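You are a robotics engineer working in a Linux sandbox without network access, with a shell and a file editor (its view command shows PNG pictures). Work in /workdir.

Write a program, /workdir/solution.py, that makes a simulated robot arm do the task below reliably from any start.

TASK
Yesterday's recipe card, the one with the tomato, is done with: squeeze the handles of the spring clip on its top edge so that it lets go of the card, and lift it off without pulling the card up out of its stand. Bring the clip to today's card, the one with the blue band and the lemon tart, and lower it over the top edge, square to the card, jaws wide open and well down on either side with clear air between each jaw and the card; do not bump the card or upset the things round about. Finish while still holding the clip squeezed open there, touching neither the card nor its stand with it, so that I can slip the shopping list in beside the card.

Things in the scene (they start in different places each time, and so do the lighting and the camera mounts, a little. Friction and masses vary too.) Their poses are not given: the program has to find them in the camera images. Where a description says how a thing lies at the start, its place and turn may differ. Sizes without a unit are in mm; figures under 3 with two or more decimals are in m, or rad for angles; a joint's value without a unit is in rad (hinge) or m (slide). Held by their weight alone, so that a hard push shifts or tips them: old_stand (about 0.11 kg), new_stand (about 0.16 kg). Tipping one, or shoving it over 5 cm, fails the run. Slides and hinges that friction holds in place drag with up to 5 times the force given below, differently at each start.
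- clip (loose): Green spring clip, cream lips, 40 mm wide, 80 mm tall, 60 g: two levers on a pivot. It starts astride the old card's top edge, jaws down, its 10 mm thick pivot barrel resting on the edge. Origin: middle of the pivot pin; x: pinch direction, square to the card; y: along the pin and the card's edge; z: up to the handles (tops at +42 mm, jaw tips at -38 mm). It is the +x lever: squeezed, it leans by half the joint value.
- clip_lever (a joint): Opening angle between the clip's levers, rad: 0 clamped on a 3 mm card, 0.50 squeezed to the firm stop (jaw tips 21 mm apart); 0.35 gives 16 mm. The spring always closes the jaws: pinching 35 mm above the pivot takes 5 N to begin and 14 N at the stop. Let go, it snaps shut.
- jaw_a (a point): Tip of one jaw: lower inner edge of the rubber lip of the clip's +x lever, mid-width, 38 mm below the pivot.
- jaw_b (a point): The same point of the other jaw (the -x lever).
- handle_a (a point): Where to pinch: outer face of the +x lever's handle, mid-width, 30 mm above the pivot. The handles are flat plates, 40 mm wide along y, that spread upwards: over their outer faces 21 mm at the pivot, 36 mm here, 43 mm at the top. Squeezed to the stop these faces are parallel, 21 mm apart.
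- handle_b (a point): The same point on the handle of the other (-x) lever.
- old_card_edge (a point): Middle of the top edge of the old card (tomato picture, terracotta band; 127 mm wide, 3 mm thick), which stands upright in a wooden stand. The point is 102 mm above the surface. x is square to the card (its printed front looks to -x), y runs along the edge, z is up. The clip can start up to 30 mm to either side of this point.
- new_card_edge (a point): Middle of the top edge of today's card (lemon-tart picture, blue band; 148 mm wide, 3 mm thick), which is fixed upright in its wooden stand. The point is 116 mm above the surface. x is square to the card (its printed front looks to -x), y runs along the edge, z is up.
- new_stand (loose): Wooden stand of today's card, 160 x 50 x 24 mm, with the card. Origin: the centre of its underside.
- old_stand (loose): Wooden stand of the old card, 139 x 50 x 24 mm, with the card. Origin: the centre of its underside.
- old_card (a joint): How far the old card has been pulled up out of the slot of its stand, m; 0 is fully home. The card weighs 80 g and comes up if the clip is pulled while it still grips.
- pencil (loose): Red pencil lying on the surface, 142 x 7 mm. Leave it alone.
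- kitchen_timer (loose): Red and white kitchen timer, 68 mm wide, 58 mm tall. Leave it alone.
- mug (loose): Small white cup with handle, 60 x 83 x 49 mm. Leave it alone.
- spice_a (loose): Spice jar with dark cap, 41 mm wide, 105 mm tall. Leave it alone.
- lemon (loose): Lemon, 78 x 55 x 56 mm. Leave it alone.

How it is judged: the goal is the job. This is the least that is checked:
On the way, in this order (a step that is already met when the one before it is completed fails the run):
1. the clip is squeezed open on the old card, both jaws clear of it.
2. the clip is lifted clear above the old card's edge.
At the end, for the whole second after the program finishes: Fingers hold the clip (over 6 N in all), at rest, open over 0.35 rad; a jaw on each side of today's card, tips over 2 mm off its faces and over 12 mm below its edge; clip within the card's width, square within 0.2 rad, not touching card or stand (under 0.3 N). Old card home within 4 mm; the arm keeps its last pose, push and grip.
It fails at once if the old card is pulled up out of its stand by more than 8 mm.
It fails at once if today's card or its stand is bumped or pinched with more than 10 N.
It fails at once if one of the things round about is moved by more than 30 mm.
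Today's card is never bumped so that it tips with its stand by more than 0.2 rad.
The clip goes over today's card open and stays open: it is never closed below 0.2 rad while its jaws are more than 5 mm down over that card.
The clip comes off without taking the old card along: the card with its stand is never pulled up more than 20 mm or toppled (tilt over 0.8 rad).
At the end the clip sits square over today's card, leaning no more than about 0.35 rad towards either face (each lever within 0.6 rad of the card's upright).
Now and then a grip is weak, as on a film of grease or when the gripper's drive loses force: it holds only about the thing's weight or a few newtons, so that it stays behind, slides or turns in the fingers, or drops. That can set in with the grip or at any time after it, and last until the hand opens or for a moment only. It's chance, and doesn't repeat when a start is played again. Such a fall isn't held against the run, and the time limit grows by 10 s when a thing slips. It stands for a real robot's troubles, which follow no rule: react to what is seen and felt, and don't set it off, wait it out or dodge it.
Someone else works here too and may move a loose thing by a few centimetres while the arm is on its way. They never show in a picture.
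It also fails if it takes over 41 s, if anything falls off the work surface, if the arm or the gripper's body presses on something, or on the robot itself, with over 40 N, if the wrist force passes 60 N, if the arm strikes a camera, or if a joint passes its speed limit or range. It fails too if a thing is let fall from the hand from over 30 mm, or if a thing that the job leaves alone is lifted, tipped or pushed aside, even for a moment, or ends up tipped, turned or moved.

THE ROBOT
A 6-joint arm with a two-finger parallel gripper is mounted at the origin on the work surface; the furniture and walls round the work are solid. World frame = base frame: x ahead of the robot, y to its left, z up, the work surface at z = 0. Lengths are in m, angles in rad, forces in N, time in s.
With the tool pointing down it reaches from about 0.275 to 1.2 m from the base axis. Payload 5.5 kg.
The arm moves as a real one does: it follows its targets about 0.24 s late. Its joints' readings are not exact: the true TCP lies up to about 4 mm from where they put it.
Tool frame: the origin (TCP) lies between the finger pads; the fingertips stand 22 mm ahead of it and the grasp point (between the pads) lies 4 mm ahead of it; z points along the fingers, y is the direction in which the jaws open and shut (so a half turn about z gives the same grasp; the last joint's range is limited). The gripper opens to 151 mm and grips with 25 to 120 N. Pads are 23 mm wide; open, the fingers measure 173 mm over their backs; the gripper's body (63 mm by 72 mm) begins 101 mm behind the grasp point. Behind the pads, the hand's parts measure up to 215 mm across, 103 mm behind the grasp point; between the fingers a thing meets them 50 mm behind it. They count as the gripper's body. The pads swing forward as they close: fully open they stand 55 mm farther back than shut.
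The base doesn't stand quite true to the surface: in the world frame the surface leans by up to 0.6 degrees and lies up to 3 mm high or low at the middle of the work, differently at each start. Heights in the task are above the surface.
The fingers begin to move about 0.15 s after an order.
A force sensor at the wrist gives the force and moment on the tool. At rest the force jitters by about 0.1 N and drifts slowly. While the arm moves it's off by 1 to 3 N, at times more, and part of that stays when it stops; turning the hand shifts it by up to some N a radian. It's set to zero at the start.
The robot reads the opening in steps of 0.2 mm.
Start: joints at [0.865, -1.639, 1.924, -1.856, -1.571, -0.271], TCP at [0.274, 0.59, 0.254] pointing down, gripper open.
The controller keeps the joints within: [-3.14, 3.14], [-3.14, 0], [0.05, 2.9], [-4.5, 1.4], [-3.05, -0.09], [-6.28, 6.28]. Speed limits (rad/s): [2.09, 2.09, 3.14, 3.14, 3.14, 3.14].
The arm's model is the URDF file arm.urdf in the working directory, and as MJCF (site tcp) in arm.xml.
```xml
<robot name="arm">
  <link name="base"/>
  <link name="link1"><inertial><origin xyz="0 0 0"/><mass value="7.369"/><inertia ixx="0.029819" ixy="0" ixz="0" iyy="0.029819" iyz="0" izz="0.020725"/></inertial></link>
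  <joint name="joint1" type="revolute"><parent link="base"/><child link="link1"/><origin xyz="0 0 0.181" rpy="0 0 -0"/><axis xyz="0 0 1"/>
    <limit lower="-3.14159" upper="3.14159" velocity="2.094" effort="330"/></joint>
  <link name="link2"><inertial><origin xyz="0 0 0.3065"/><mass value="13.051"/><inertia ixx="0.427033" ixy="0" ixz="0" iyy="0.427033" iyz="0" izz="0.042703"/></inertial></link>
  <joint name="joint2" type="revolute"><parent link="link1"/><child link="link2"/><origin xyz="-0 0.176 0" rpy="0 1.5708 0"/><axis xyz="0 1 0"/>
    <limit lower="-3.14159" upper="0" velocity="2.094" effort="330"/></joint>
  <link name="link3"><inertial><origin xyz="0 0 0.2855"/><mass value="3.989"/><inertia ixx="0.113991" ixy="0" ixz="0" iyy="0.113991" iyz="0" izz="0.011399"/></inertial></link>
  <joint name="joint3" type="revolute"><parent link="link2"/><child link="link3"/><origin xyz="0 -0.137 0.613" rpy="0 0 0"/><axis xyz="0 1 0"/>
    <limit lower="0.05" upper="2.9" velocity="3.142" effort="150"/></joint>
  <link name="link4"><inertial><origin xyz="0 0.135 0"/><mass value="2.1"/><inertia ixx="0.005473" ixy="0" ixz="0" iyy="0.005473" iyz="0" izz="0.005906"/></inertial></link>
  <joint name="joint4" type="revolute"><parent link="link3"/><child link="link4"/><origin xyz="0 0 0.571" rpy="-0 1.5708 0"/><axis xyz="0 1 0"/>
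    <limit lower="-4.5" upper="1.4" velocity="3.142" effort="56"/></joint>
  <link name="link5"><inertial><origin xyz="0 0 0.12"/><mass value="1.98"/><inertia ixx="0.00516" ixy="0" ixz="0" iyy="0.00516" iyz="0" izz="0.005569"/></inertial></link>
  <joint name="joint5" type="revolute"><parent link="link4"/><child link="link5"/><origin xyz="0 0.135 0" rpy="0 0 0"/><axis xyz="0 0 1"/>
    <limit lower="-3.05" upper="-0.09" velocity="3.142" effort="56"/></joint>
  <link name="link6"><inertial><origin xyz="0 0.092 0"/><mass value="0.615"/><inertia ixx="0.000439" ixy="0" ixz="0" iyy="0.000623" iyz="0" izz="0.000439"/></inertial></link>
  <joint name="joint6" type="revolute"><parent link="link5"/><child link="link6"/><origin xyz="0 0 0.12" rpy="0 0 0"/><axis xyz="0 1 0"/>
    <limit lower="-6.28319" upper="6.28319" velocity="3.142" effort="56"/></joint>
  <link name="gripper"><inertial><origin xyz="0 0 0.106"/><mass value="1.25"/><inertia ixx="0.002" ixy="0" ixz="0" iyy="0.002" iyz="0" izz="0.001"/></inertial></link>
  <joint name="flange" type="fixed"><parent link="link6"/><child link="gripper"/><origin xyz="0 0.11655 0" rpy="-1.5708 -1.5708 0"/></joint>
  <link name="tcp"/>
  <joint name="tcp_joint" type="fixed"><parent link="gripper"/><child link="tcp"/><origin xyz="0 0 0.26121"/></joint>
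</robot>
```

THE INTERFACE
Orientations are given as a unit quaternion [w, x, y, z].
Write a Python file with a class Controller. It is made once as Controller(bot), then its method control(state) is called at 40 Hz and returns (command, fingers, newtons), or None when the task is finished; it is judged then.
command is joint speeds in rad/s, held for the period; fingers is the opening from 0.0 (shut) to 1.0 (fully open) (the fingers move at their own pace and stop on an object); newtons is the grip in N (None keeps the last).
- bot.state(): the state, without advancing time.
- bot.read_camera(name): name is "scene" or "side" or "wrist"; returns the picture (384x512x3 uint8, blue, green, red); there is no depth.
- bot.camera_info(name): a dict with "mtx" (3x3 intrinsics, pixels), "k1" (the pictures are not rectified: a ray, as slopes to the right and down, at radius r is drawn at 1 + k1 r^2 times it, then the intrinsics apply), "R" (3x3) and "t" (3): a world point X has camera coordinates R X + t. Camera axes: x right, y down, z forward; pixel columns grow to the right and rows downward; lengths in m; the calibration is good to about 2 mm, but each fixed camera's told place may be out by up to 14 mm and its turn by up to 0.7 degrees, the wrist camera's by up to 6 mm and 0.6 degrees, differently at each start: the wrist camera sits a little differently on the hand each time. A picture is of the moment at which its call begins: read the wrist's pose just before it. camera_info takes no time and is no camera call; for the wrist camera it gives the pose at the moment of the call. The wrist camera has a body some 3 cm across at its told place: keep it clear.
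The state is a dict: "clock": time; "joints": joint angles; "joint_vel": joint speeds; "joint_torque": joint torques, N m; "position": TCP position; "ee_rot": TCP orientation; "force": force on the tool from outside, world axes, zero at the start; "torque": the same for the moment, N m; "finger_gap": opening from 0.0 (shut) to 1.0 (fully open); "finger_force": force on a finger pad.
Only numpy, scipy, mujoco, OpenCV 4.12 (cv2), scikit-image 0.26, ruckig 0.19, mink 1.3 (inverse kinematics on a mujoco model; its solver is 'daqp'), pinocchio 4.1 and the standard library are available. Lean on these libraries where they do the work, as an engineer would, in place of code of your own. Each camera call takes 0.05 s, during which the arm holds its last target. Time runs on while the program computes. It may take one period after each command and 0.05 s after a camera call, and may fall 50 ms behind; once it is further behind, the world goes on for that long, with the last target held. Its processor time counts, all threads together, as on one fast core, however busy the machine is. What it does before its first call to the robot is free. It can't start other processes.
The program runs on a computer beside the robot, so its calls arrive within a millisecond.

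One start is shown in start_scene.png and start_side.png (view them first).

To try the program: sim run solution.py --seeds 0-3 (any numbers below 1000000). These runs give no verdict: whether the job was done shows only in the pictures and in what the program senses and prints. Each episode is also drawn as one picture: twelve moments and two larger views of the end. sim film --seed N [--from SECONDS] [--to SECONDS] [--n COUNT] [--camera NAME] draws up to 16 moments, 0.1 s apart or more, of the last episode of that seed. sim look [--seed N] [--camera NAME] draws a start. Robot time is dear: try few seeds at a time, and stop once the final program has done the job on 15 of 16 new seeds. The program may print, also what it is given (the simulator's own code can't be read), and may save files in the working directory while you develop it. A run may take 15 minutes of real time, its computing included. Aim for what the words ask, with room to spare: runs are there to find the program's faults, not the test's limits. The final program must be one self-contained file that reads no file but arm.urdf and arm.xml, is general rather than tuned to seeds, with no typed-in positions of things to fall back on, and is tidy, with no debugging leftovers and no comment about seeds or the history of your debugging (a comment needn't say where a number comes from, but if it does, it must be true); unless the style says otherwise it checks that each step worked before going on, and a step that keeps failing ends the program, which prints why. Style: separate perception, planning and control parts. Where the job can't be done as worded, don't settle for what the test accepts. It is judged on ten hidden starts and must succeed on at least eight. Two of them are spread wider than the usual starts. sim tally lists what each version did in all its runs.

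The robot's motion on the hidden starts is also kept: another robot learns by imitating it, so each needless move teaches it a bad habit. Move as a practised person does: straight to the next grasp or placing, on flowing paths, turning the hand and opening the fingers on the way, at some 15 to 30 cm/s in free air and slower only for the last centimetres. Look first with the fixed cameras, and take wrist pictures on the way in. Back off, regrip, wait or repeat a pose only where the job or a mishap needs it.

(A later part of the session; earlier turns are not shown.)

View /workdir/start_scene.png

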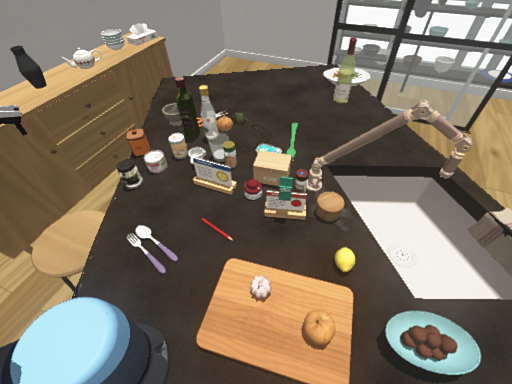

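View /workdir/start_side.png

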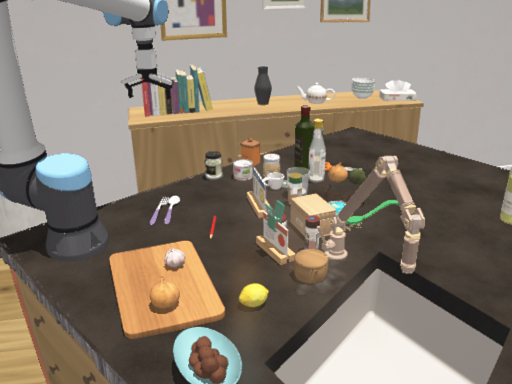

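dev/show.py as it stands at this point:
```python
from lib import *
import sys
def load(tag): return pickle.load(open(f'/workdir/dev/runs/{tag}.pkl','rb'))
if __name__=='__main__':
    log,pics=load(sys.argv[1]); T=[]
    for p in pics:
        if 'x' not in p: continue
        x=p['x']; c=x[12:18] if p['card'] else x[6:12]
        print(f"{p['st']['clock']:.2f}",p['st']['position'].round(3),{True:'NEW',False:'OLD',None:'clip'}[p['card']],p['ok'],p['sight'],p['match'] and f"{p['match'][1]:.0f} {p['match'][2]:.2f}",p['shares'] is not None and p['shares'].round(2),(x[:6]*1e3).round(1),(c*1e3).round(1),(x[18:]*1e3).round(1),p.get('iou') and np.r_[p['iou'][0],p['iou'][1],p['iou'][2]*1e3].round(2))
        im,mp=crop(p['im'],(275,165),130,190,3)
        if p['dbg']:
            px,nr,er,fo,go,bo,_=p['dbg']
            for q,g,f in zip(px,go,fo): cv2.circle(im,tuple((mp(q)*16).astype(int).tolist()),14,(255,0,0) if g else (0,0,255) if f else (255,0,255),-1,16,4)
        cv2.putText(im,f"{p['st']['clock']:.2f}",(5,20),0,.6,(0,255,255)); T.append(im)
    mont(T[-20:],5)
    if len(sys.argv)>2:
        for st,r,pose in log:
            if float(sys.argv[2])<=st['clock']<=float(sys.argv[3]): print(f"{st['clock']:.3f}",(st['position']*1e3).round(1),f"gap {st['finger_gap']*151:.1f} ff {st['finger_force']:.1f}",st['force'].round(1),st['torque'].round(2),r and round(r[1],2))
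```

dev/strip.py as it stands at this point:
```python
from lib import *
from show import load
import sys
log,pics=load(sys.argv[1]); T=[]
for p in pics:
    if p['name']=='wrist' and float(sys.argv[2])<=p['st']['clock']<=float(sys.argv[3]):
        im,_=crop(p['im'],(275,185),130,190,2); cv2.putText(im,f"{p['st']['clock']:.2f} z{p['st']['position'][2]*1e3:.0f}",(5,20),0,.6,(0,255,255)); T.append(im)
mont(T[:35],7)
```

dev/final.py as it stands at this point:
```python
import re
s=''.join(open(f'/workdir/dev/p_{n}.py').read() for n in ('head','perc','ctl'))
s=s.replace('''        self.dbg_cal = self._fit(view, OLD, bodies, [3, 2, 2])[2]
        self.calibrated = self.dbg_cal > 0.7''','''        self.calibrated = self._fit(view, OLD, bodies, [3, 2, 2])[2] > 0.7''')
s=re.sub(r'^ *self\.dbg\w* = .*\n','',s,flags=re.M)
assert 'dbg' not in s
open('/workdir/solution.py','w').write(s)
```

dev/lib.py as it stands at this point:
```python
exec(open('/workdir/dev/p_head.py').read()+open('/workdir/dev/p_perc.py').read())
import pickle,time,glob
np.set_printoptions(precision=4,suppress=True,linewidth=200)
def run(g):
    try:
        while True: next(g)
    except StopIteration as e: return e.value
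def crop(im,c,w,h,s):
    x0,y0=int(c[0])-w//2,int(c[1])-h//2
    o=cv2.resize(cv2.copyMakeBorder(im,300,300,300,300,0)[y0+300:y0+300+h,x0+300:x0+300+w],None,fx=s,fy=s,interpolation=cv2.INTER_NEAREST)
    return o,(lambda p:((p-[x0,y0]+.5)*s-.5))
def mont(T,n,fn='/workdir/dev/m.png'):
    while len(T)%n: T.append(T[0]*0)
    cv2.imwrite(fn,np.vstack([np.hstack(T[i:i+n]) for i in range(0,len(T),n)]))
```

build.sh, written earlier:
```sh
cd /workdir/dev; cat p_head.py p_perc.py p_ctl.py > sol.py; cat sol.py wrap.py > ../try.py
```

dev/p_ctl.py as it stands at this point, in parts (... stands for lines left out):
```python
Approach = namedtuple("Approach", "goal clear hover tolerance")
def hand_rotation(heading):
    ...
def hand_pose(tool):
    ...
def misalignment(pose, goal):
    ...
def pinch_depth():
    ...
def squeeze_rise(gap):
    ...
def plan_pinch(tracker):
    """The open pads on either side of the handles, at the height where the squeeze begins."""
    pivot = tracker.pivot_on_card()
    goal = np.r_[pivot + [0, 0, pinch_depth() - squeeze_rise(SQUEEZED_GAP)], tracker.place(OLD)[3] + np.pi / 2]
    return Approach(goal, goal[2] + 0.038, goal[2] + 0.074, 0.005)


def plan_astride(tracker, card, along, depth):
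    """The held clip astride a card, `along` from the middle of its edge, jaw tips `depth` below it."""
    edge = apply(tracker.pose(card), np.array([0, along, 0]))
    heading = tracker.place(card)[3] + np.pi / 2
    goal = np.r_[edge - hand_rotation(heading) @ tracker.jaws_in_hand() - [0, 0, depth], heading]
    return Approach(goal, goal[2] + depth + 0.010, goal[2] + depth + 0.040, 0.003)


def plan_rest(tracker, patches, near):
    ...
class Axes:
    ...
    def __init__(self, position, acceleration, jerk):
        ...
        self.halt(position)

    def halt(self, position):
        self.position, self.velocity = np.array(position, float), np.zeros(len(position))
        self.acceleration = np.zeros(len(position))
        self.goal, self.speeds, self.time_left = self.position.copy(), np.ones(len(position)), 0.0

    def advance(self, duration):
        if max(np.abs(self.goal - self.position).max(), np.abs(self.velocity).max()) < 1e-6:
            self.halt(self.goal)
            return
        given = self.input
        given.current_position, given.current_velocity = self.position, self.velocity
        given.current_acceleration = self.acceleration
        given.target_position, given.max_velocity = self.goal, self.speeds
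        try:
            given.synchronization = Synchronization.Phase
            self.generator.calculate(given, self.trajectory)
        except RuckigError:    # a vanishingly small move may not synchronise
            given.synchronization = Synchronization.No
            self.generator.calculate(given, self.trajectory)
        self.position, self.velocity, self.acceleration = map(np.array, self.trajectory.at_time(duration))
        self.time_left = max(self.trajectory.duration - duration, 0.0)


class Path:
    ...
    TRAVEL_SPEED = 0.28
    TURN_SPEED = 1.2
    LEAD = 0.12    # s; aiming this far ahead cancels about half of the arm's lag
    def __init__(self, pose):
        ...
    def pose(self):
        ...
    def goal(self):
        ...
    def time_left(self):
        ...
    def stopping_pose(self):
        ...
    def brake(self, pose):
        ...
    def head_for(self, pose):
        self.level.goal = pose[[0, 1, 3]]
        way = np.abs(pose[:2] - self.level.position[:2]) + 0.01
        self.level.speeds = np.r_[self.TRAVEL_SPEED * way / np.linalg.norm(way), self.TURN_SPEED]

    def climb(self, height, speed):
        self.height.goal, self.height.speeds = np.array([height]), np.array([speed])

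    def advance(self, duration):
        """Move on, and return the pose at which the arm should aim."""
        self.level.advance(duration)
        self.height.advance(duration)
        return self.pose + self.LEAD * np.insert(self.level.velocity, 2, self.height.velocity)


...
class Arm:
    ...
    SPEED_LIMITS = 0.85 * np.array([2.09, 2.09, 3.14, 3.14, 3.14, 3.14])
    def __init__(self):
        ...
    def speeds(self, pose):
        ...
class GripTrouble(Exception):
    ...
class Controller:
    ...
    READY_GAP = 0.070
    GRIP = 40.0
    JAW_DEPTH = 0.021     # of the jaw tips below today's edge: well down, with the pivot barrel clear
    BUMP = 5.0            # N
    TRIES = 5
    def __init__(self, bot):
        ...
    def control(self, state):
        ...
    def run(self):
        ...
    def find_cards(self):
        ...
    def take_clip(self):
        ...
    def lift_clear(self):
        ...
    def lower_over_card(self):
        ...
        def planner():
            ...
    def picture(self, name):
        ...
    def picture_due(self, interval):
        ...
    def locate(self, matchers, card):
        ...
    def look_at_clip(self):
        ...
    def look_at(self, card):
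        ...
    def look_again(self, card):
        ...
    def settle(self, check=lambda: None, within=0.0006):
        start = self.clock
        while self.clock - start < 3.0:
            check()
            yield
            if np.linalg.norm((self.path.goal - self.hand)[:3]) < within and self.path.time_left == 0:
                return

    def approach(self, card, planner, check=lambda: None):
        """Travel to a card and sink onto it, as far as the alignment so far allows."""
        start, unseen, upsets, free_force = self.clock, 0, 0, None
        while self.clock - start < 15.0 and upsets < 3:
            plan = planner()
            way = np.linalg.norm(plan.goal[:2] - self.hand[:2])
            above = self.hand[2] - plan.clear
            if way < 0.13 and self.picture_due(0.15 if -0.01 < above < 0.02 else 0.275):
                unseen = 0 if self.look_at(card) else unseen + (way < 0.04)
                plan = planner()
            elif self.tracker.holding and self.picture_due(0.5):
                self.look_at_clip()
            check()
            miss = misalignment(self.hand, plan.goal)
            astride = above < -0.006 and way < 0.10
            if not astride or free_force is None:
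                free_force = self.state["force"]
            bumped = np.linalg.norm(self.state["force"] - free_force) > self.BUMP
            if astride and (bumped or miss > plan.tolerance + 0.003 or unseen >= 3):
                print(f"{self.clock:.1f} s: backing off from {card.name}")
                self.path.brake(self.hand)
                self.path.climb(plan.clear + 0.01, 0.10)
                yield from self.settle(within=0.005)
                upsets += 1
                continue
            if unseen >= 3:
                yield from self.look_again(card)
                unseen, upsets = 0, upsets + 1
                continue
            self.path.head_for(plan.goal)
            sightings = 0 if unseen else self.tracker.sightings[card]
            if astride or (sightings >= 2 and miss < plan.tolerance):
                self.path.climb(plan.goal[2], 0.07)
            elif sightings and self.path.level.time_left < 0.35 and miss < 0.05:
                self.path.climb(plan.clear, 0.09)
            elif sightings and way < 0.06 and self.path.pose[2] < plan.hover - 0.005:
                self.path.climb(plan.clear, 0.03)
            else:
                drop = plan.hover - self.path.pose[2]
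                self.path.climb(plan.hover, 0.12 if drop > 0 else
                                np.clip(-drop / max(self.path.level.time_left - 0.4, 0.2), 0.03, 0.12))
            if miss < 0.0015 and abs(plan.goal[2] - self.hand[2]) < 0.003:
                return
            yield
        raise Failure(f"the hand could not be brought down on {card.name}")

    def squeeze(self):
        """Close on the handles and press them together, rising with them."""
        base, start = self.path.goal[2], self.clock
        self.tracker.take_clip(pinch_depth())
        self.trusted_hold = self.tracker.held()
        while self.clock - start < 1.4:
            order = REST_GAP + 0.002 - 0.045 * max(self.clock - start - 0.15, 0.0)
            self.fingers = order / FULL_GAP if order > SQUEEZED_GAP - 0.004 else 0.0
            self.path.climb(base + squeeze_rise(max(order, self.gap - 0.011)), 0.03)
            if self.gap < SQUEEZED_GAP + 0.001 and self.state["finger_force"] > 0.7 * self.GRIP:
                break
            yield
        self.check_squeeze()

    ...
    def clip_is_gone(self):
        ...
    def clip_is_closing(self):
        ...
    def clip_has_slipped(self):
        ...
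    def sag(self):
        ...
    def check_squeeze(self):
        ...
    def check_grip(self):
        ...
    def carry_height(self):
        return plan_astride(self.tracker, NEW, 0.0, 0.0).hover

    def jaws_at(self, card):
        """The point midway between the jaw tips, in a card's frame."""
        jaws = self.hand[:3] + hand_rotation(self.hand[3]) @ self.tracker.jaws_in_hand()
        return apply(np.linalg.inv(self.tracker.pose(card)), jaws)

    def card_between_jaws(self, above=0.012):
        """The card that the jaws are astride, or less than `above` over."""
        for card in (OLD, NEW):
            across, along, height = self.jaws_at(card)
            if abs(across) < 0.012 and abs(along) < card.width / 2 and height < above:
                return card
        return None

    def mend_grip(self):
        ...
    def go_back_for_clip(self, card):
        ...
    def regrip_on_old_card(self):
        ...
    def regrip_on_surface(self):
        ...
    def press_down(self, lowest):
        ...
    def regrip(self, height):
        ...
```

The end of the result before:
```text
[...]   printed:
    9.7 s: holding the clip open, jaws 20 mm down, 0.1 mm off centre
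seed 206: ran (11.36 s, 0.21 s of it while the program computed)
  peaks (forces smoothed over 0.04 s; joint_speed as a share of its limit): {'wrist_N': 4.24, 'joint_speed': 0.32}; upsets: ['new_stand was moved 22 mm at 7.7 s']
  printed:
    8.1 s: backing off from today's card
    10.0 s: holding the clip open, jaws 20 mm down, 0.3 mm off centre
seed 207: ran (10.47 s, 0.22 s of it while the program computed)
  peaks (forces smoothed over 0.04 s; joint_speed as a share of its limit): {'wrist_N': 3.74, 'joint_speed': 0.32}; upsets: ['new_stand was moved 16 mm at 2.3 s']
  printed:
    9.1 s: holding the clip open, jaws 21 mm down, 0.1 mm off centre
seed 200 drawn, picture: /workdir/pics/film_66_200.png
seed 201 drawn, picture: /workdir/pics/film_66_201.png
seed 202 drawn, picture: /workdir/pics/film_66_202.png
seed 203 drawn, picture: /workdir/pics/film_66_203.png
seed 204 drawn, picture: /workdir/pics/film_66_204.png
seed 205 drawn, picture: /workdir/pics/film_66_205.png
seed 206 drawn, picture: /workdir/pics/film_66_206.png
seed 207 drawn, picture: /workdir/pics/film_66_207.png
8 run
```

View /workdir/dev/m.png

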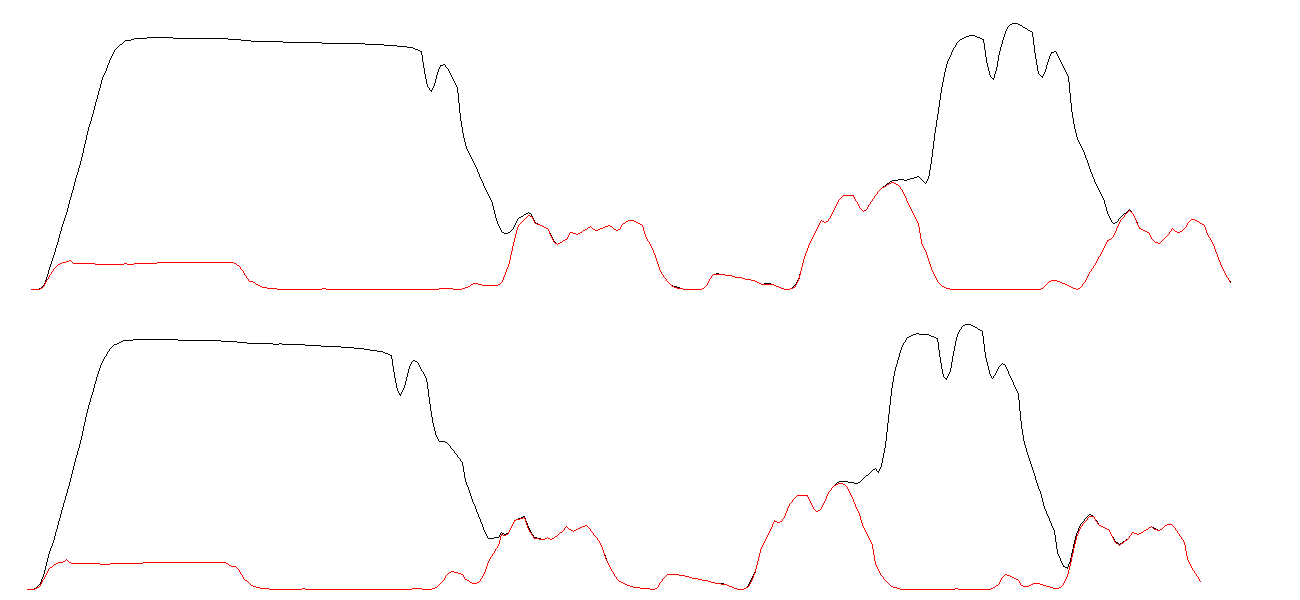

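```bash
cd /workdir; sim run try.py --seeds 203,206 > dev/o.txt; cut -c1-200 dev/o.txt; cd dev; for t in $(grep tag o.txt | awk '{print $2}'); do python show.py $t 6.9 9 > o2.txt; grep NEW o2.txt | cut -c1-180; grep gap o2.txt | cut -c1-80| awk 'NR%3==0'; done; python strip.py $t 6.8 10
```

View /workdir/dev/m.png

```text
seed 203: ran (11.22 s, 0.23 s of it while the program computed)
  peaks (forces smoothed over 0.04 s; joint_speed as a share of its limit): {'wrist_N': 4.0, 'joint_speed': 0.3}; upsets: ['new_stand was moved 23 mm at 7.5 s']
  printed:
    7.9 s: backing off from today's card
    9.7 s: holding the clip open, jaws 21 mm down, 0.1 mm off centre
    end 9.7 jaws [ -0.1   0.4 -20.6] held [  1.8  29.7 -18.8] gap 18.9 pics 31 misses 0 minshare [0.57, 0.88]
    tag 35405
seed 206: ran (11.56 s, 0.23 s of it while the program computed)
  peaks (forces smoothed over 0.04 s; joint_speed as a share of its limit): {'wrist_N': 4.16, 'joint_speed': 0.32}; upsets: ['new_stand was moved 22 mm at 7.8 s']
  printed:
    8.2 s: backing off from today's card
    10.1 s: holding the clip open, jaws 20 mm down, 0.2 mm off centre
    end 10.1 jaws [ -0.2   0.2 -20.4] held [  1.9  29.  -12.1] gap 18.9 pics 31 misses 1 minshare [0.66, 0.8]
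    tag 03554
seed 203 drawn, picture: /workdir/pics/film_68_203.png
seed 206 drawn, picture: /workdir/pics/film_68_206.png
2 run
6.72 [ 0.541 -0.055  0.223] NEW True 1 19 0.57 [0.88 0.85 0.  ] [ 0.4  1.1 -4.8  3.2 -4.2  0.1] [ 599.6 -173.2  115.   179.3    0.5   -5.5] [  1.2  -0.    1.5  30.2 -12.6] [  0.78 
7.00 [ 0.572 -0.116  0.222] NEW True 2 27 0.63 [0.94 0.8  0.  ] [ 0.5  1.1 -4.8  3.4 -4.6  0.6] [ 598.9 -172.7  116.2  180.5    0.9   -5.5] [  1.2  -0.    1.5  29.8 -14.7] [  0.79 
7.28 [ 0.59  -0.162  0.222] NEW True 3 43 0.71 [0.98 0.87 0.  ] [ 0.6  1.2 -4.8  4.  -5.   1. ] [ 598.2 -171.9  117.1  180.7   -3.    -5.2] [  1.2  -0.    1.6  29.7 -14.8] [  0.8  
7.53 [ 0.598 -0.173  0.211] NEW True 4 47 0.77 [0.99 0.88 0.  ] [ 0.6  1.3 -4.9  4.3 -5.   0.9] [ 597.9 -171.3  117.6  181.3   -4.7   -4.7] [  1.2  -0.    1.7  29.5 -15.2] [  0.79 
7.67 [ 0.598 -0.173  0.199] NEW True 1 55 0.80 [0.96 0.92 0.  ] [ 0.7  1.4 -4.9  4.5 -5.1  0.9] [ 586.5 -150.9  118.6  182.    -1.6   -3.6] [  1.2  -0.    1.7  29.6 -15.7] [  0.78 
7.83 [ 0.598 -0.172  0.191] NEW True 2 56 0.80 [0.95 0.9  0.  ] [ 0.6  1.4 -4.9  4.7 -5.1  0.9] [ 586.4 -150.7  118.9  181.8   -2.7   -3.7] [  1.2  -0.    1.7  29.5 -16.1] [  0.79 
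8.38 [ 0.597 -0.171  0.203] NEW True 3 57 0.80 [0.94 0.86 0.  ] [ 0.6  1.4 -4.9  4.8 -5.1  1. ] [ 586.3 -150.6  119.3  181.9   -3.6   -3.6] [  1.2  -0.    1.8  29.5 -16.6] [  0.79 
8.53 [ 0.597 -0.171  0.205] NEW True 4 57 0.79 [0.95 0.86 0.  ] [ 0.6  1.4 -4.9  4.9 -5.1  0.9] [ 586.3 -150.6  119.5  181.7   -4.2   -3.6] [  1.2  -0.    1.8  29.5 -17.2] [  0.78 
8.68 [ 0.596 -0.169  0.202] NEW True 5 56 0.81 [1.   0.89 0.  ] [ 0.6  1.5 -4.9  4.9 -5.1  0.9] [ 586.3 -150.4  119.6  181.5   -4.5   -3.5] [  1.2  -0.    1.8  29.5 -17.6] [  0.79 
8.82 [ 0.592 -0.16   0.198] NEW True 6 51 0.83 [0.99 0.88 0.  ] [ 0.6  1.5 -4.9  5.  -5.1  0.9] [ 586.3 -150.3  119.7  181.9   -4.8   -3.4] [  1.2  -0.    1.8  29.5 -17.7] [  0.79 
8.97 [ 0.588 -0.153  0.196] NEW True 7 47 0.80 [1.   0.87 0.  ] [ 0.6  1.5 -5.   5.2 -5.1  0.9] [ 586.5 -150.4  119.9  182.2   -6.6   -3.5] [  1.2  -0.    1.8  29.5 -17.9] [  0.8  
9.12 [ 0.587 -0.151  0.194] NEW True 8 47 0.79 [1.   0.88 0.  ] [ 0.7  1.5 -5.   5.2 -5.3  0.9] [ 586.5 -150.4  120.   182.2   -7.4   -3.6] [  1.2  -0.    1.8  29.6 -18. ] [  0.8  
9.28 [ 0.587 -0.151  0.186] NEW True 9 45 0.77 [0.99 0.87 0.  ] [ 0.7  1.5 -5.   5.2 -5.6  1. ] [ 586.5 -150.6  120.   181.7   -8.1   -3.7] [  1.2  -0.    1.8  29.7 -18.2] [  0.8  
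9.55 [ 0.587 -0.151  0.169] NEW True 10 42 0.73 [0.99 0.87 0.  ] [ 0.8  1.5 -5.   5.1 -5.8  1.1] [ 586.5 -150.8  119.9  180.6   -8.7   -3.9] [  1.2  -0.    1.8  29.7 -18.6] [  0.79
9.72 [ 0.587 -0.151  0.166] NEW True 11 43 0.74 [0.98 0.85 0.  ] [ 0.8  1.5 -5.   5.1 -6.   1.1] [ 586.4 -150.8  120.   180.2   -9.1   -4. ] [  1.2  -0.    1.8  29.7 -18.8] [  0.79
6.950 [ 567.1 -104.4  222.6] gap 18.9 ff 39.9 [-2.3  0.5 -0.4] [ 0.05 -0.1   0.0
7.075 [ 578.5 -132.9  222.1] gap 18.9 ff 39.9 [ 0.6 -2.2 -1.5] [-0.29 -0.16 -0. 
7.150 [ 583.3 -146.1  221.9] gap 18.9 ff 39.9 [-0.1 -0.  -1.9] [-0.16 -0.06 -0. 
7.225 [ 587.4 -156.7  222.1] gap 18.9 ff 39.9 [ 0.1 -1.1 -1.1] [-0.19 -0.09  0. 
7.350 [ 593.1 -168.4  220.8] gap 18.9 ff 39.9 [ 0.3 -0.5 -0.9] [-0.19 -0.1   0. 
7.425 [ 595.7 -171.7  218.4] gap 18.9 ff 39.9 [-0.7 -0.9 -0.6] [-0.16 -0.06  0.0
7.500 [ 597.7 -173.   213.5] gap 18.9 ff 39.9 [-0.3 -0.7 -0.5] [-0.1  -0.13 -0.0
7.625 [ 598.2 -172.8  202.8] gap 18.9 ff 39.9 [ 0.5  0.3 -1.7] [-0.03 -0.04  0.0
7.750 [ 598.1 -172.3  195.3] gap 18.9 ff 39.9 [-0.2 -0.4  0.4] [-0.02 -0.05 -0.0
7.825 [ 598.  -172.1  191.4] gap 18.9 ff 39.9 [-0.3 -0.6 -0.4] [-0.06 -0.07 -0.0
7.950 [ 596.7 -170.5  185.2] gap 18.9 ff 39.9 [ 0.5 -0.1 -2.2] [-0.06 -0.03  0. 
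8.025 [ 595.9 -169.7  184.4] gap 18.9 ff 39.9 [-0.1  0.  -2.4] [0.05 0.04 0.01] 
8.100 [ 596.3 -170.2  187.4] gap 18.9 ff 39.9 [ 0.1 -0.2 -1.9] [-0.   -0.06  0.0
8.175 [ 596.8 -170.7  192.1] gap 18.9 ff 39.9 [ 0.1 -1.4 -1.8] [-0.03 -0.06  0.0
8.250 [ 597.1 -171.   197.2] gap 18.9 ff 39.9 [ 0.2 -0.6 -0.3] [-0.03 -0.04 -0. 
8.325 [ 597.4 -171.3  201.4] gap 18.9 ff 39.9 [0.2 0.  0.3] [-0.03 -0.03  0.  ] 
8.450 [ 597.5 -171.4  204.2] gap 18.9 ff 39.9 [-0.1 -0.  -0.2] [-0.02 -0.03  0.0
8.525 [ 597.5 -171.4  204.5] gap 18.9 ff 39.9 [-0.  -0.2 -0.2] [-0.06 -0.07  0.0
8.650 [ 596.  -169.4  202.8] gap 18.9 ff 39.9 [ 0.5 -0.8 -0. ] [-0.08 -0.05  0.0
8.775 [ 593.  -163.3  199.4] gap 18.9 ff 39.9 [ 0.  -0.2 -1.3] [ 0.   -0.03 -0.0
8.900 [ 589.6 -156.1  196.4] gap 18.9 ff 39.9 [-1.   0.1 -1. ] [ 0.08 -0.03  0.0
8.975 [ 587.8 -153.1  195.8] gap 18.9 ff 39.9 [-0.3  0.8 -1. ] [0.09 0.02 0.01] 
6.93 [ 0.505 -0.116  0.222] NEW False 0 10 0.57 False [ 2.2  4.4 -0.3  5.8 -7.6  4. ] [ 526. -240.  116.    0.    0.    0.] [23.3  0.   1.5 29.4 -7.8] [ 0.79  0.79  1.44 29.54 -6.7
7.21 [ 0.513 -0.185  0.222] NEW True 1 23 0.66 [0.97 0.92 0.  ] [ 2.4  4.4 -0.4  5.7 -8.6  3.9] [ 519.4 -250.8  114.1   25.7    0.6   -5.6] [23.3  0.   1.6 29.2 -9.1] [  0.8    0.8
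7.48 [ 0.519 -0.233  0.22 ] NEW True 2 40 0.78 [0.95 0.9  0.  ] [ 2.5  4.5 -0.4  6.1 -9.   4.1] [ 518.9 -251.   113.5   25.2   -0.6   -6.8] [23.3  0.   1.7 29.2 -8.9] [  0.69   0.7
7.76 [ 0.519 -0.251  0.208] NEW True 3 45 0.76 [0.99 0.9  0.  ] [ 2.5  4.6 -0.5  6.7 -9.1  4.1] [ 518.4 -250.2  113.7   24.1   -1.9   -7.4] [23.3  0.   1.8 29.1 -9.1] [  0.7    0.7
7.91 [ 0.519 -0.252  0.196] NEW True 1 57 0.80 [1.   0.88 0.  ] [ 2.6  4.6 -0.5  6.8 -9.4  4.1] [ 510.1 -228.3  113.3   24.8   -0.7   -7.4] [23.3  0.   1.8 28.9 -9.7] [  0.64   0.6
8.06 [ 0.518 -0.252  0.188] NEW True 2 58 0.85 [0.99 0.88 0.  ] [ 2.5  4.6 -0.5  6.8 -9.2  4. ] [ 510.2 -228.3  113.3   24.7   -0.3   -7.9] [ 23.3   0.    1.8  28.8 -10.1] [  0.67 
8.68 [ 0.517 -0.251  0.197] NEW True 3 55 0.80 [1.   0.92 0.  ] [ 2.5  4.6 -0.5  6.7 -9.1  3.9] [ 510.  -228.3  113.4   25.1   -0.3   -8.3] [ 23.3   0.    1.8  28.7 -10.3] [  0.69 
8.83 [ 0.517 -0.251  0.198] NEW True 4 56 0.79 [0.99 0.9  0.  ] [ 2.4  4.6 -0.6  6.7 -9.   3.8] [ 510.  -228.3  113.5   25.3   -0.2   -8.7] [ 23.3   0.    1.8  28.6 -10.6] [  0.69 
8.98 [ 0.516 -0.248  0.196] NEW True 5 54 0.78 [1.   0.88 0.  ] [ 2.4  4.6 -0.6  6.7 -8.9  3.7] [ 510.1 -228.1  113.6   25.2   -0.2   -8.7] [ 23.3   0.    1.8  28.7 -10.8] [  0.68 
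9.13 [ 0.514 -0.239  0.192] NEW True 6 49 0.81 [0.99 0.92 0.  ] [ 2.4  4.6 -0.6  6.7 -8.7  3.6] [ 510.2 -228.1  113.5   25.2   -0.2   -8.8] [ 23.3   0.    1.8  28.8 -10.7] [  0.77 
9.28 [ 0.511 -0.232  0.189] NEW True 7 45 0.77 [0.99 0.89 0.  ] [ 2.4  4.6 -0.6  6.7 -9.   3.6] [ 510.4 -228.2  113.9   25.8   -0.8   -8.3] [ 23.3   0.    1.8  29.1 -11.2] [  0.75 
9.43 [ 0.511 -0.23   0.188] NEW True 8 46 0.79 [0.98 0.9  0.  ] [ 2.5  4.7 -0.6  6.8 -9.2  3.5] [ 510.4 -228.3  113.9   26.    -1.7   -8. ] [ 23.3   0.    1.8  29.2 -11.6] [  0.74 
9.58 [ 0.511 -0.229  0.18 ] NEW True 9 44 0.75 [0.97 0.89 0.  ] [ 2.5  4.7 -0.6  6.8 -9.4  3.5] [ 510.5 -228.3  114.    25.6   -1.9   -8. ] [ 23.3   0.    1.8  29.2 -11.9] [  0.72 
9.86 [ 0.51  -0.229  0.163] NEW True 10 44 0.77 [0.98 0.9  0.  ] [ 2.5  4.6 -0.6  6.7 -9.3  3.4] [ 510.5 -228.4  113.9   25.5   -1.8   -8.3] [ 23.3   0.    1.8  29.  -12.1] [  0.76
10.06 [ 0.51  -0.229  0.159] NEW True 11 43 0.74 [0.98 0.9  0.  ] [ 2.5  4.6 -0.6  6.7 -9.3  3.4] [ 510.5 -228.5  113.9   25.5   -1.8   -8.5] [ 23.3   0.    1.9  29.  -12.1] [  0.7
7.008 [ 507.3 -136.3  222.1] gap 18.9 ff 39.9 [ 1.2 -1.9  0.7] [-0.27 -0.07  0.0
7.083 [ 509.2 -154.1  222.1] gap 18.9 ff 39.9 [-1.  -0.   0.7] [ 0.08  0.   -0. 
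7.158 [ 511.4 -172.4  222. ] gap 18.9 ff 39.9 [-2.2  1.4  0.4] [-0.01 -0.   -0.0
7.283 [ 515.6 -201.9  222. ] gap 18.9 ff 39.9 [ 1.6 -0.1 -0.3] [-0.3  -0.08 -0.0
7.358 [ 517.5 -214.9  221.9] gap 18.9 ff 39.9 [ 1.1 -0.8 -0.5] [-0.11 -0.05  0.0
7.433 [ 518.9 -226.1  221.2] gap 18.9 ff 39.9 [ 1.6  0.2 -0.3] [-0.09 -0.1  -0.0
7.558 [ 519.6 -241.4  218.8] gap 18.9 ff 39.9 [ 0.1 -1.   0.5] [-0.19 -0.05  0. 
7.633 [ 519.6 -247.1  216.6] gap 18.9 ff 39.9 [-0.4 -0.2  0.7] [-0.16 -0.02  0.0
7.708 [ 519.5 -250.4  212. ] gap 18.9 ff 39.9 [-0.2  0.2  0.3] [-0.12 -0.04 -0.0
7.833 [ 519.1 -251.8  201. ] gap 18.9 ff 39.9 [ 0.3  0.5 -0.8] [-0.01 -0.03 -0.0
7.908 [ 518.9 -252.   196. ] gap 18.9 ff 39.9 [ 0.8 -0.5 -0.1] [-0.06 -0.04 -0.0
8.033 [ 518.6 -251.6  189.2] gap 18.9 ff 39.9 [-0.4  0.3 -0.4] [ 0.01 -0.03 -0.0
8.158 [ 517.5 -250.9  182.6] gap 18.9 ff 39.9 [ 0.7 -0.6 -1.9] [-0.03 -0.02 -0. 
8.233 [ 516.5 -249.4  180. ] gap 18.9 ff 39.9 [ 0.3 -1.1 -2.3] [-0.12 -0.01  0.0
8.308 [ 516.  -248.4  179.8] gap 18.9 ff 39.9 [-0.4  0.5 -1.4] [0.06 0.02 0.  ] 
8.383 [ 516.3 -248.9  181.6] gap 18.9 ff 39.9 [-0.4 -0.6 -1. ] [-0.01 -0.03  0. 
8.458 [ 516.6 -249.5  185.1] gap 18.9 ff 39.9 [ 0.9 -0.5 -1.3] [-0.02 -0.04 -0.0
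8.533 [ 516.9 -250.   189.6] gap 18.9 ff 39.9 [ 0.6  0.  -1.5] [-0.03 -0.04 -0.0
8.608 [ 517.1 -250.3  193.9] gap 18.9 ff 39.9 [ 0.3 -0.6 -0.3] [-0.02 -0.02 -0. 
8.683 [ 517.2 -250.5  196.7] gap 18.9 ff 39.9 [ 0.2  0.  -0.2] [-0.   -0.04 -0. 
8.808 [ 517.2 -250.6  198.1] gap 18.9 ff 39.9 [ 0.   0.3 -0.3] [-0.03 -0.02 -0.0
8.933 [ 516.5 -249.2  196.9] gap 18.9 ff 39.9 [-0.5 -0.3 -0.7] [-0.04 -0.02  0.
```

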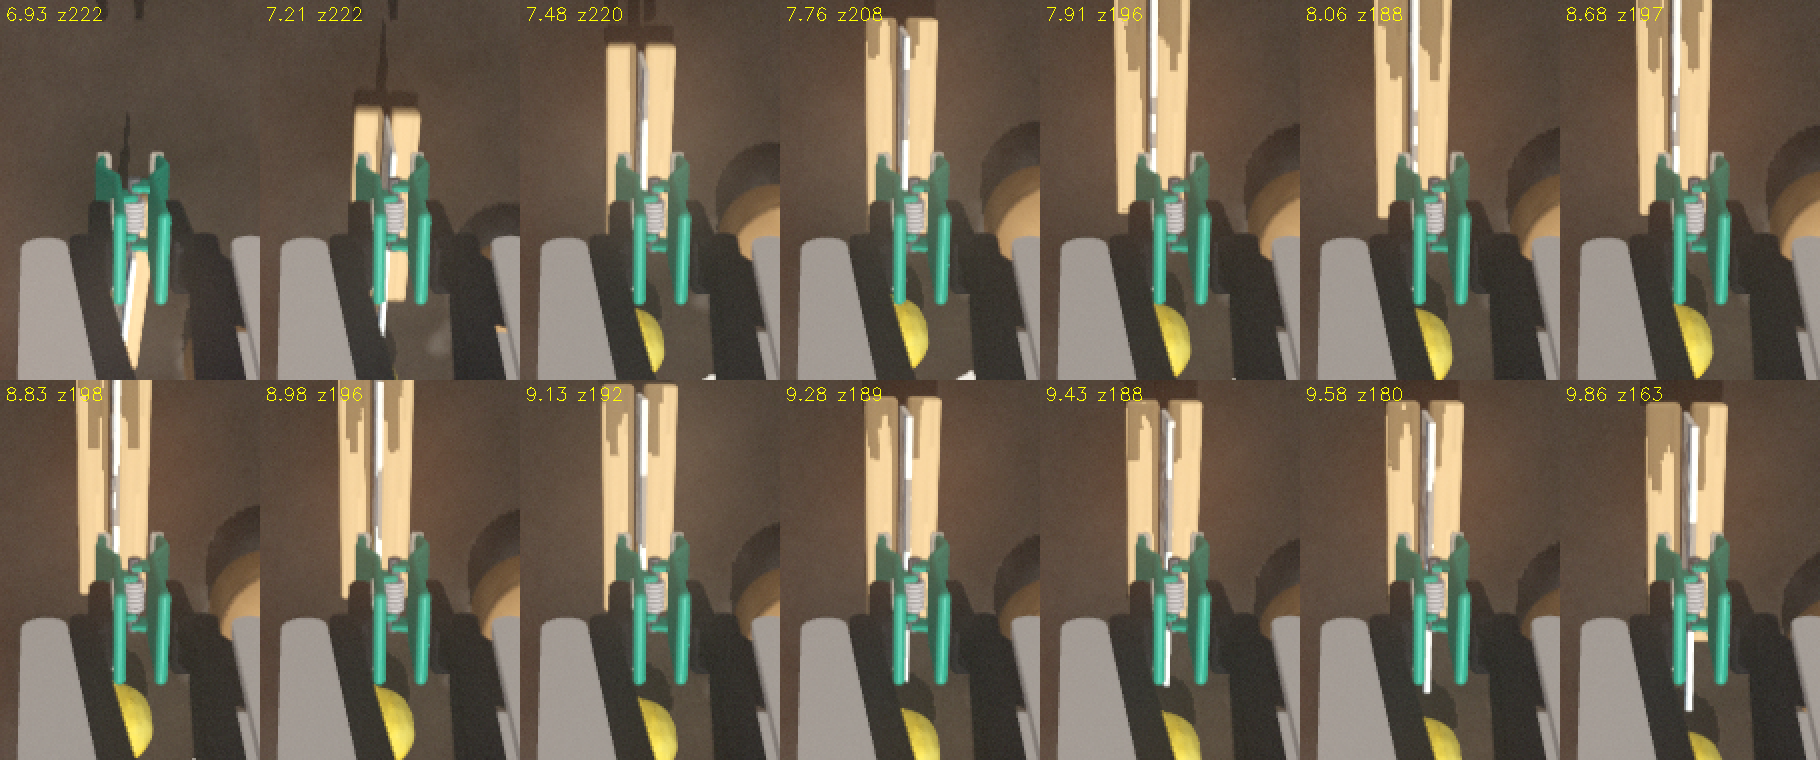

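```bash
cd /workdir/dev; python - <<'E'
s=open('p_ctl.py').read()
a=s.index("    def approach("); b=s.index("    def squeeze(")
s=s[:a]+'''    def approach(self, card, planner, check=lambda: None):
        """Travel to a card and sink onto it.

        The card may be moved at any time, so the hand enters only on the strength of a picture
        taken just above it, and keeps looking on the way down.
        """
        start, unseen, upsets = self.clock, 0, 0
        entering, free_force = self.card_between_jaws(above=0.0) is card and self.tracker.holding, self.state["force"]
        while self.clock - start < 15.0 and upsets < 3:
            plan = planner()
            way, above = np.linalg.norm(plan.goal[:2] - self.hand[:2]), self.hand[2] - plan.clear
            seen = False
            if way < 0.13 and self.picture_due(0.15 if -0.015 < above < 0.008 else 0.275):
                seen = self.look_at(card)
                unseen = 0 if seen else unseen + (way < 0.04)
                plan = planner()
            elif self.tracker.holding and self.picture_due(0.5):
                self.look_at_clip()
            check()
            miss = misalignment(self.hand, plan.goal)
            if not entering:
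                entering = seen and self.tracker.sightings[card] >= 2 and above < 0.008 and miss < plan.tolerance
                free_force = self.state["force"]
            bumped = np.linalg.norm(self.state["force"] - free_force) > self.BUMP
            if entering and (bumped or miss > plan.tolerance + 0.003 or unseen >= 3):
                print(f"{self.clock:.1f} s: backing off from {card.name}")
                self.path.brake(self.hand)
                self.path.climb(plan.clear + 0.002, 0.10)
                yield from self.settle(within=0.004)
                entering, upsets = False, upsets + 1
            elif unseen >= 3:
                yield from self.look_again(card)
                unseen, upsets = 0, upsets + 1
            elif entering and miss < 0.0015 and abs(plan.goal[2] - self.hand[2]) < 0.003:
                return
            else:
                self.path.follow(plan, self.tracker.sightings[card] > 0 and not unseen, entering)
                yield
        raise Failure(f"the hand could not be brought down on {card.name}")

'''+s[b:]
s=s.replace('''        entering, free_force = self.card_between_jaws(above=0.0) is card and self.tracker.holding, self.state["force"]
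''','''        entering = self.tracker.holding and self.card_between_jaws(above=0.0) is card
        free_force = self.state["force"]
''')
s=s.replace('''    def advance(self, duration):
        """Move on''','''    def follow(self, plan, in_sight, entering):
        """Head for an approach's goal: at its travel height, then just above the card, then down."""
        self.head_for(plan.goal)
        way, drop = np.linalg.norm((plan.goal - self.pose)[:2]), self.pose[2] - plan.hover
        if entering:
            self.climb(plan.goal[2], 0.07)
        elif in_sight and way < 0.06 and (self.level.time_left < 0.35 or drop > 0.02 or drop < -0.005):
            self.climb(plan.clear, 0.09)
        elif drop > 0:
            self.climb(plan.hover, np.clip(drop / max(self.level.time_left - 0.4, 0.2), 0.03, 0.12))
        else:
            self.climb(plan.hover, 0.12)

    def advance(self, duration):
        """Move on''')
s=s.replace("goal[2] + depth + 0.010, goal[2] + depth + 0.040","goal[2] + depth + 0.012, goal[2] + depth + 0.040").replace("goal[2] + 0.038, goal[2] + 0.074","goal[2] + 0.040, goal[2] + 0.074")
s=s.replace("def card_between_jaws(self, above=0.012)","def card_between_jaws(self, above=0.014)")
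open('p_ctl.py','w').write(s)
E
python final.py; sh build.sh; cd ..; sim run try.py --seeds 203,206,200 > dev/o.txt; cut -c1-200 dev/o.txt; cd dev; cat > prof.py <<'E'
from lib import *
from show import load
import sys
im=np.full((300*len(sys.argv[1:]),1400,3),255,np.uint8)
for k,tag in enumerate(sys.argv[1:]):
    log,pics=load(tag); t=np.array([l[0]['clock'] for l in log]); p=np.array([l[0]['position'] for l in log]); v=np.diff(p,axis=0)/np.diff(t)[:,None]
    for y,c in ((np.linalg.norm(v,axis=1),(0,0,0)),(np.abs(v[:,2]),(0,0,255)),((p[1:,2]-.12)*2,(255,0,0))):
        cv2.polylines(im,[np.int32(np.c_[t[1:]*130,290+300*k-y*900])],False,c)
    print([(round(q['st']['clock'],2),q['sight'],round(float(q['st']['position'][2]-q['x'][14]-q['x'][21]-.0364)*1e3)) for q in pics if q.get('card')])
cv2.imwrite('m.png',im)
E
python prof.py $(grep tag o.txt | awk '{print $2}')
```

View /workdir/dev/m.png

```text
seed 203: ran (10.79 s, 0.22 s of it while the program computed)
  peaks (forces smoothed over 0.04 s; joint_speed as a share of its limit): {'wrist_N': 3.8, 'joint_speed': 0.3}; upsets: ['new_stand was moved 23 mm at 7.7 s']
  printed:
    9.3 s: holding the clip open, jaws 21 mm down, 0.1 mm off centre
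    end 9.3 jaws [ -0.1   0.4 -20.6] held [  1.9  29.2 -17. ] gap 18.9 pics 31 misses 0 minshare [0.63, 0.9]
    tag 35405
seed 206: ran (11.15 s, 0.23 s of it while the program computed)
  peaks (forces smoothed over 0.04 s; joint_speed as a share of its limit): {'wrist_N': 4.18, 'joint_speed': 0.32}; upsets: ['new_stand was moved 22 mm at 8.0 s']
  printed:
    9.7 s: holding the clip open, jaws 20 mm down, 0.3 mm off centre
    end 9.7 jaws [ -0.3   0.2 -20.2] held [  2.   29.1 -16. ] gap 18.9 pics 33 misses 1 minshare [0.7, 0.79]
    tag 03554
seed 200: ran (10.35 s, 0.12 s of it while the program computed)
  peaks (forces smoothed over 0.04 s; joint_speed as a share of its limit): {'wrist_N': 3.27, 'joint_speed': 0.28}
  printed:
    8.8 s: holding the clip open, jaws 20 mm down, 0.3 mm off centre
    end 8.8 jaws [ -0.3   0.4 -20.3] held [  2.4  27.8 -20.4] gap 18.9 pics 28 misses 1 minshare [0.67, 0.66]
    tag 35319
seed 200 drawn, picture: /workdir/pics/film_71_200.png
seed 203 drawn, picture: /workdir/pics/film_71_203.png
seed 206 drawn, picture: /workdir/pics/film_71_206.png
3 run
[(6.84, 1, 41), (7.12, 2, 40), (7.39, 3, 39), (7.67, 4, 27), (7.82, 1, 15), (7.97, 2, 11), (8.12, 3, 11), (8.27, 4, 12), (8.42, 5, 12), (8.57, 6, 12), (8.72, 7, 8), (8.87, 8, -1), (9.14, 9, -18), (9.29, 10, -21)]
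[(7.2, 0, 40), (7.47, 1, 43), (7.75, 2, 41), (8.03, 3, 28), (8.18, 1, 17), (8.32, 2, 13), (8.47, 3, 12), (8.62, 4, 12), (8.78, 5, 12), (8.93, 6, 12), (9.07, 7, 8), (9.22, 8, -1), (9.5, 9, -18), (9.65, 10, -20)]
[(6.72, 1, 41), (7.0, 2, 39), (7.28, 3, 39), (7.55, 4, 34), (7.75, 5, 19), (7.9, 6, 13), (8.05, 7, 13), (8.2, 8, 9), (8.35, 9, 0), (8.62, 10, -17), (8.85, 11, -20)]
```

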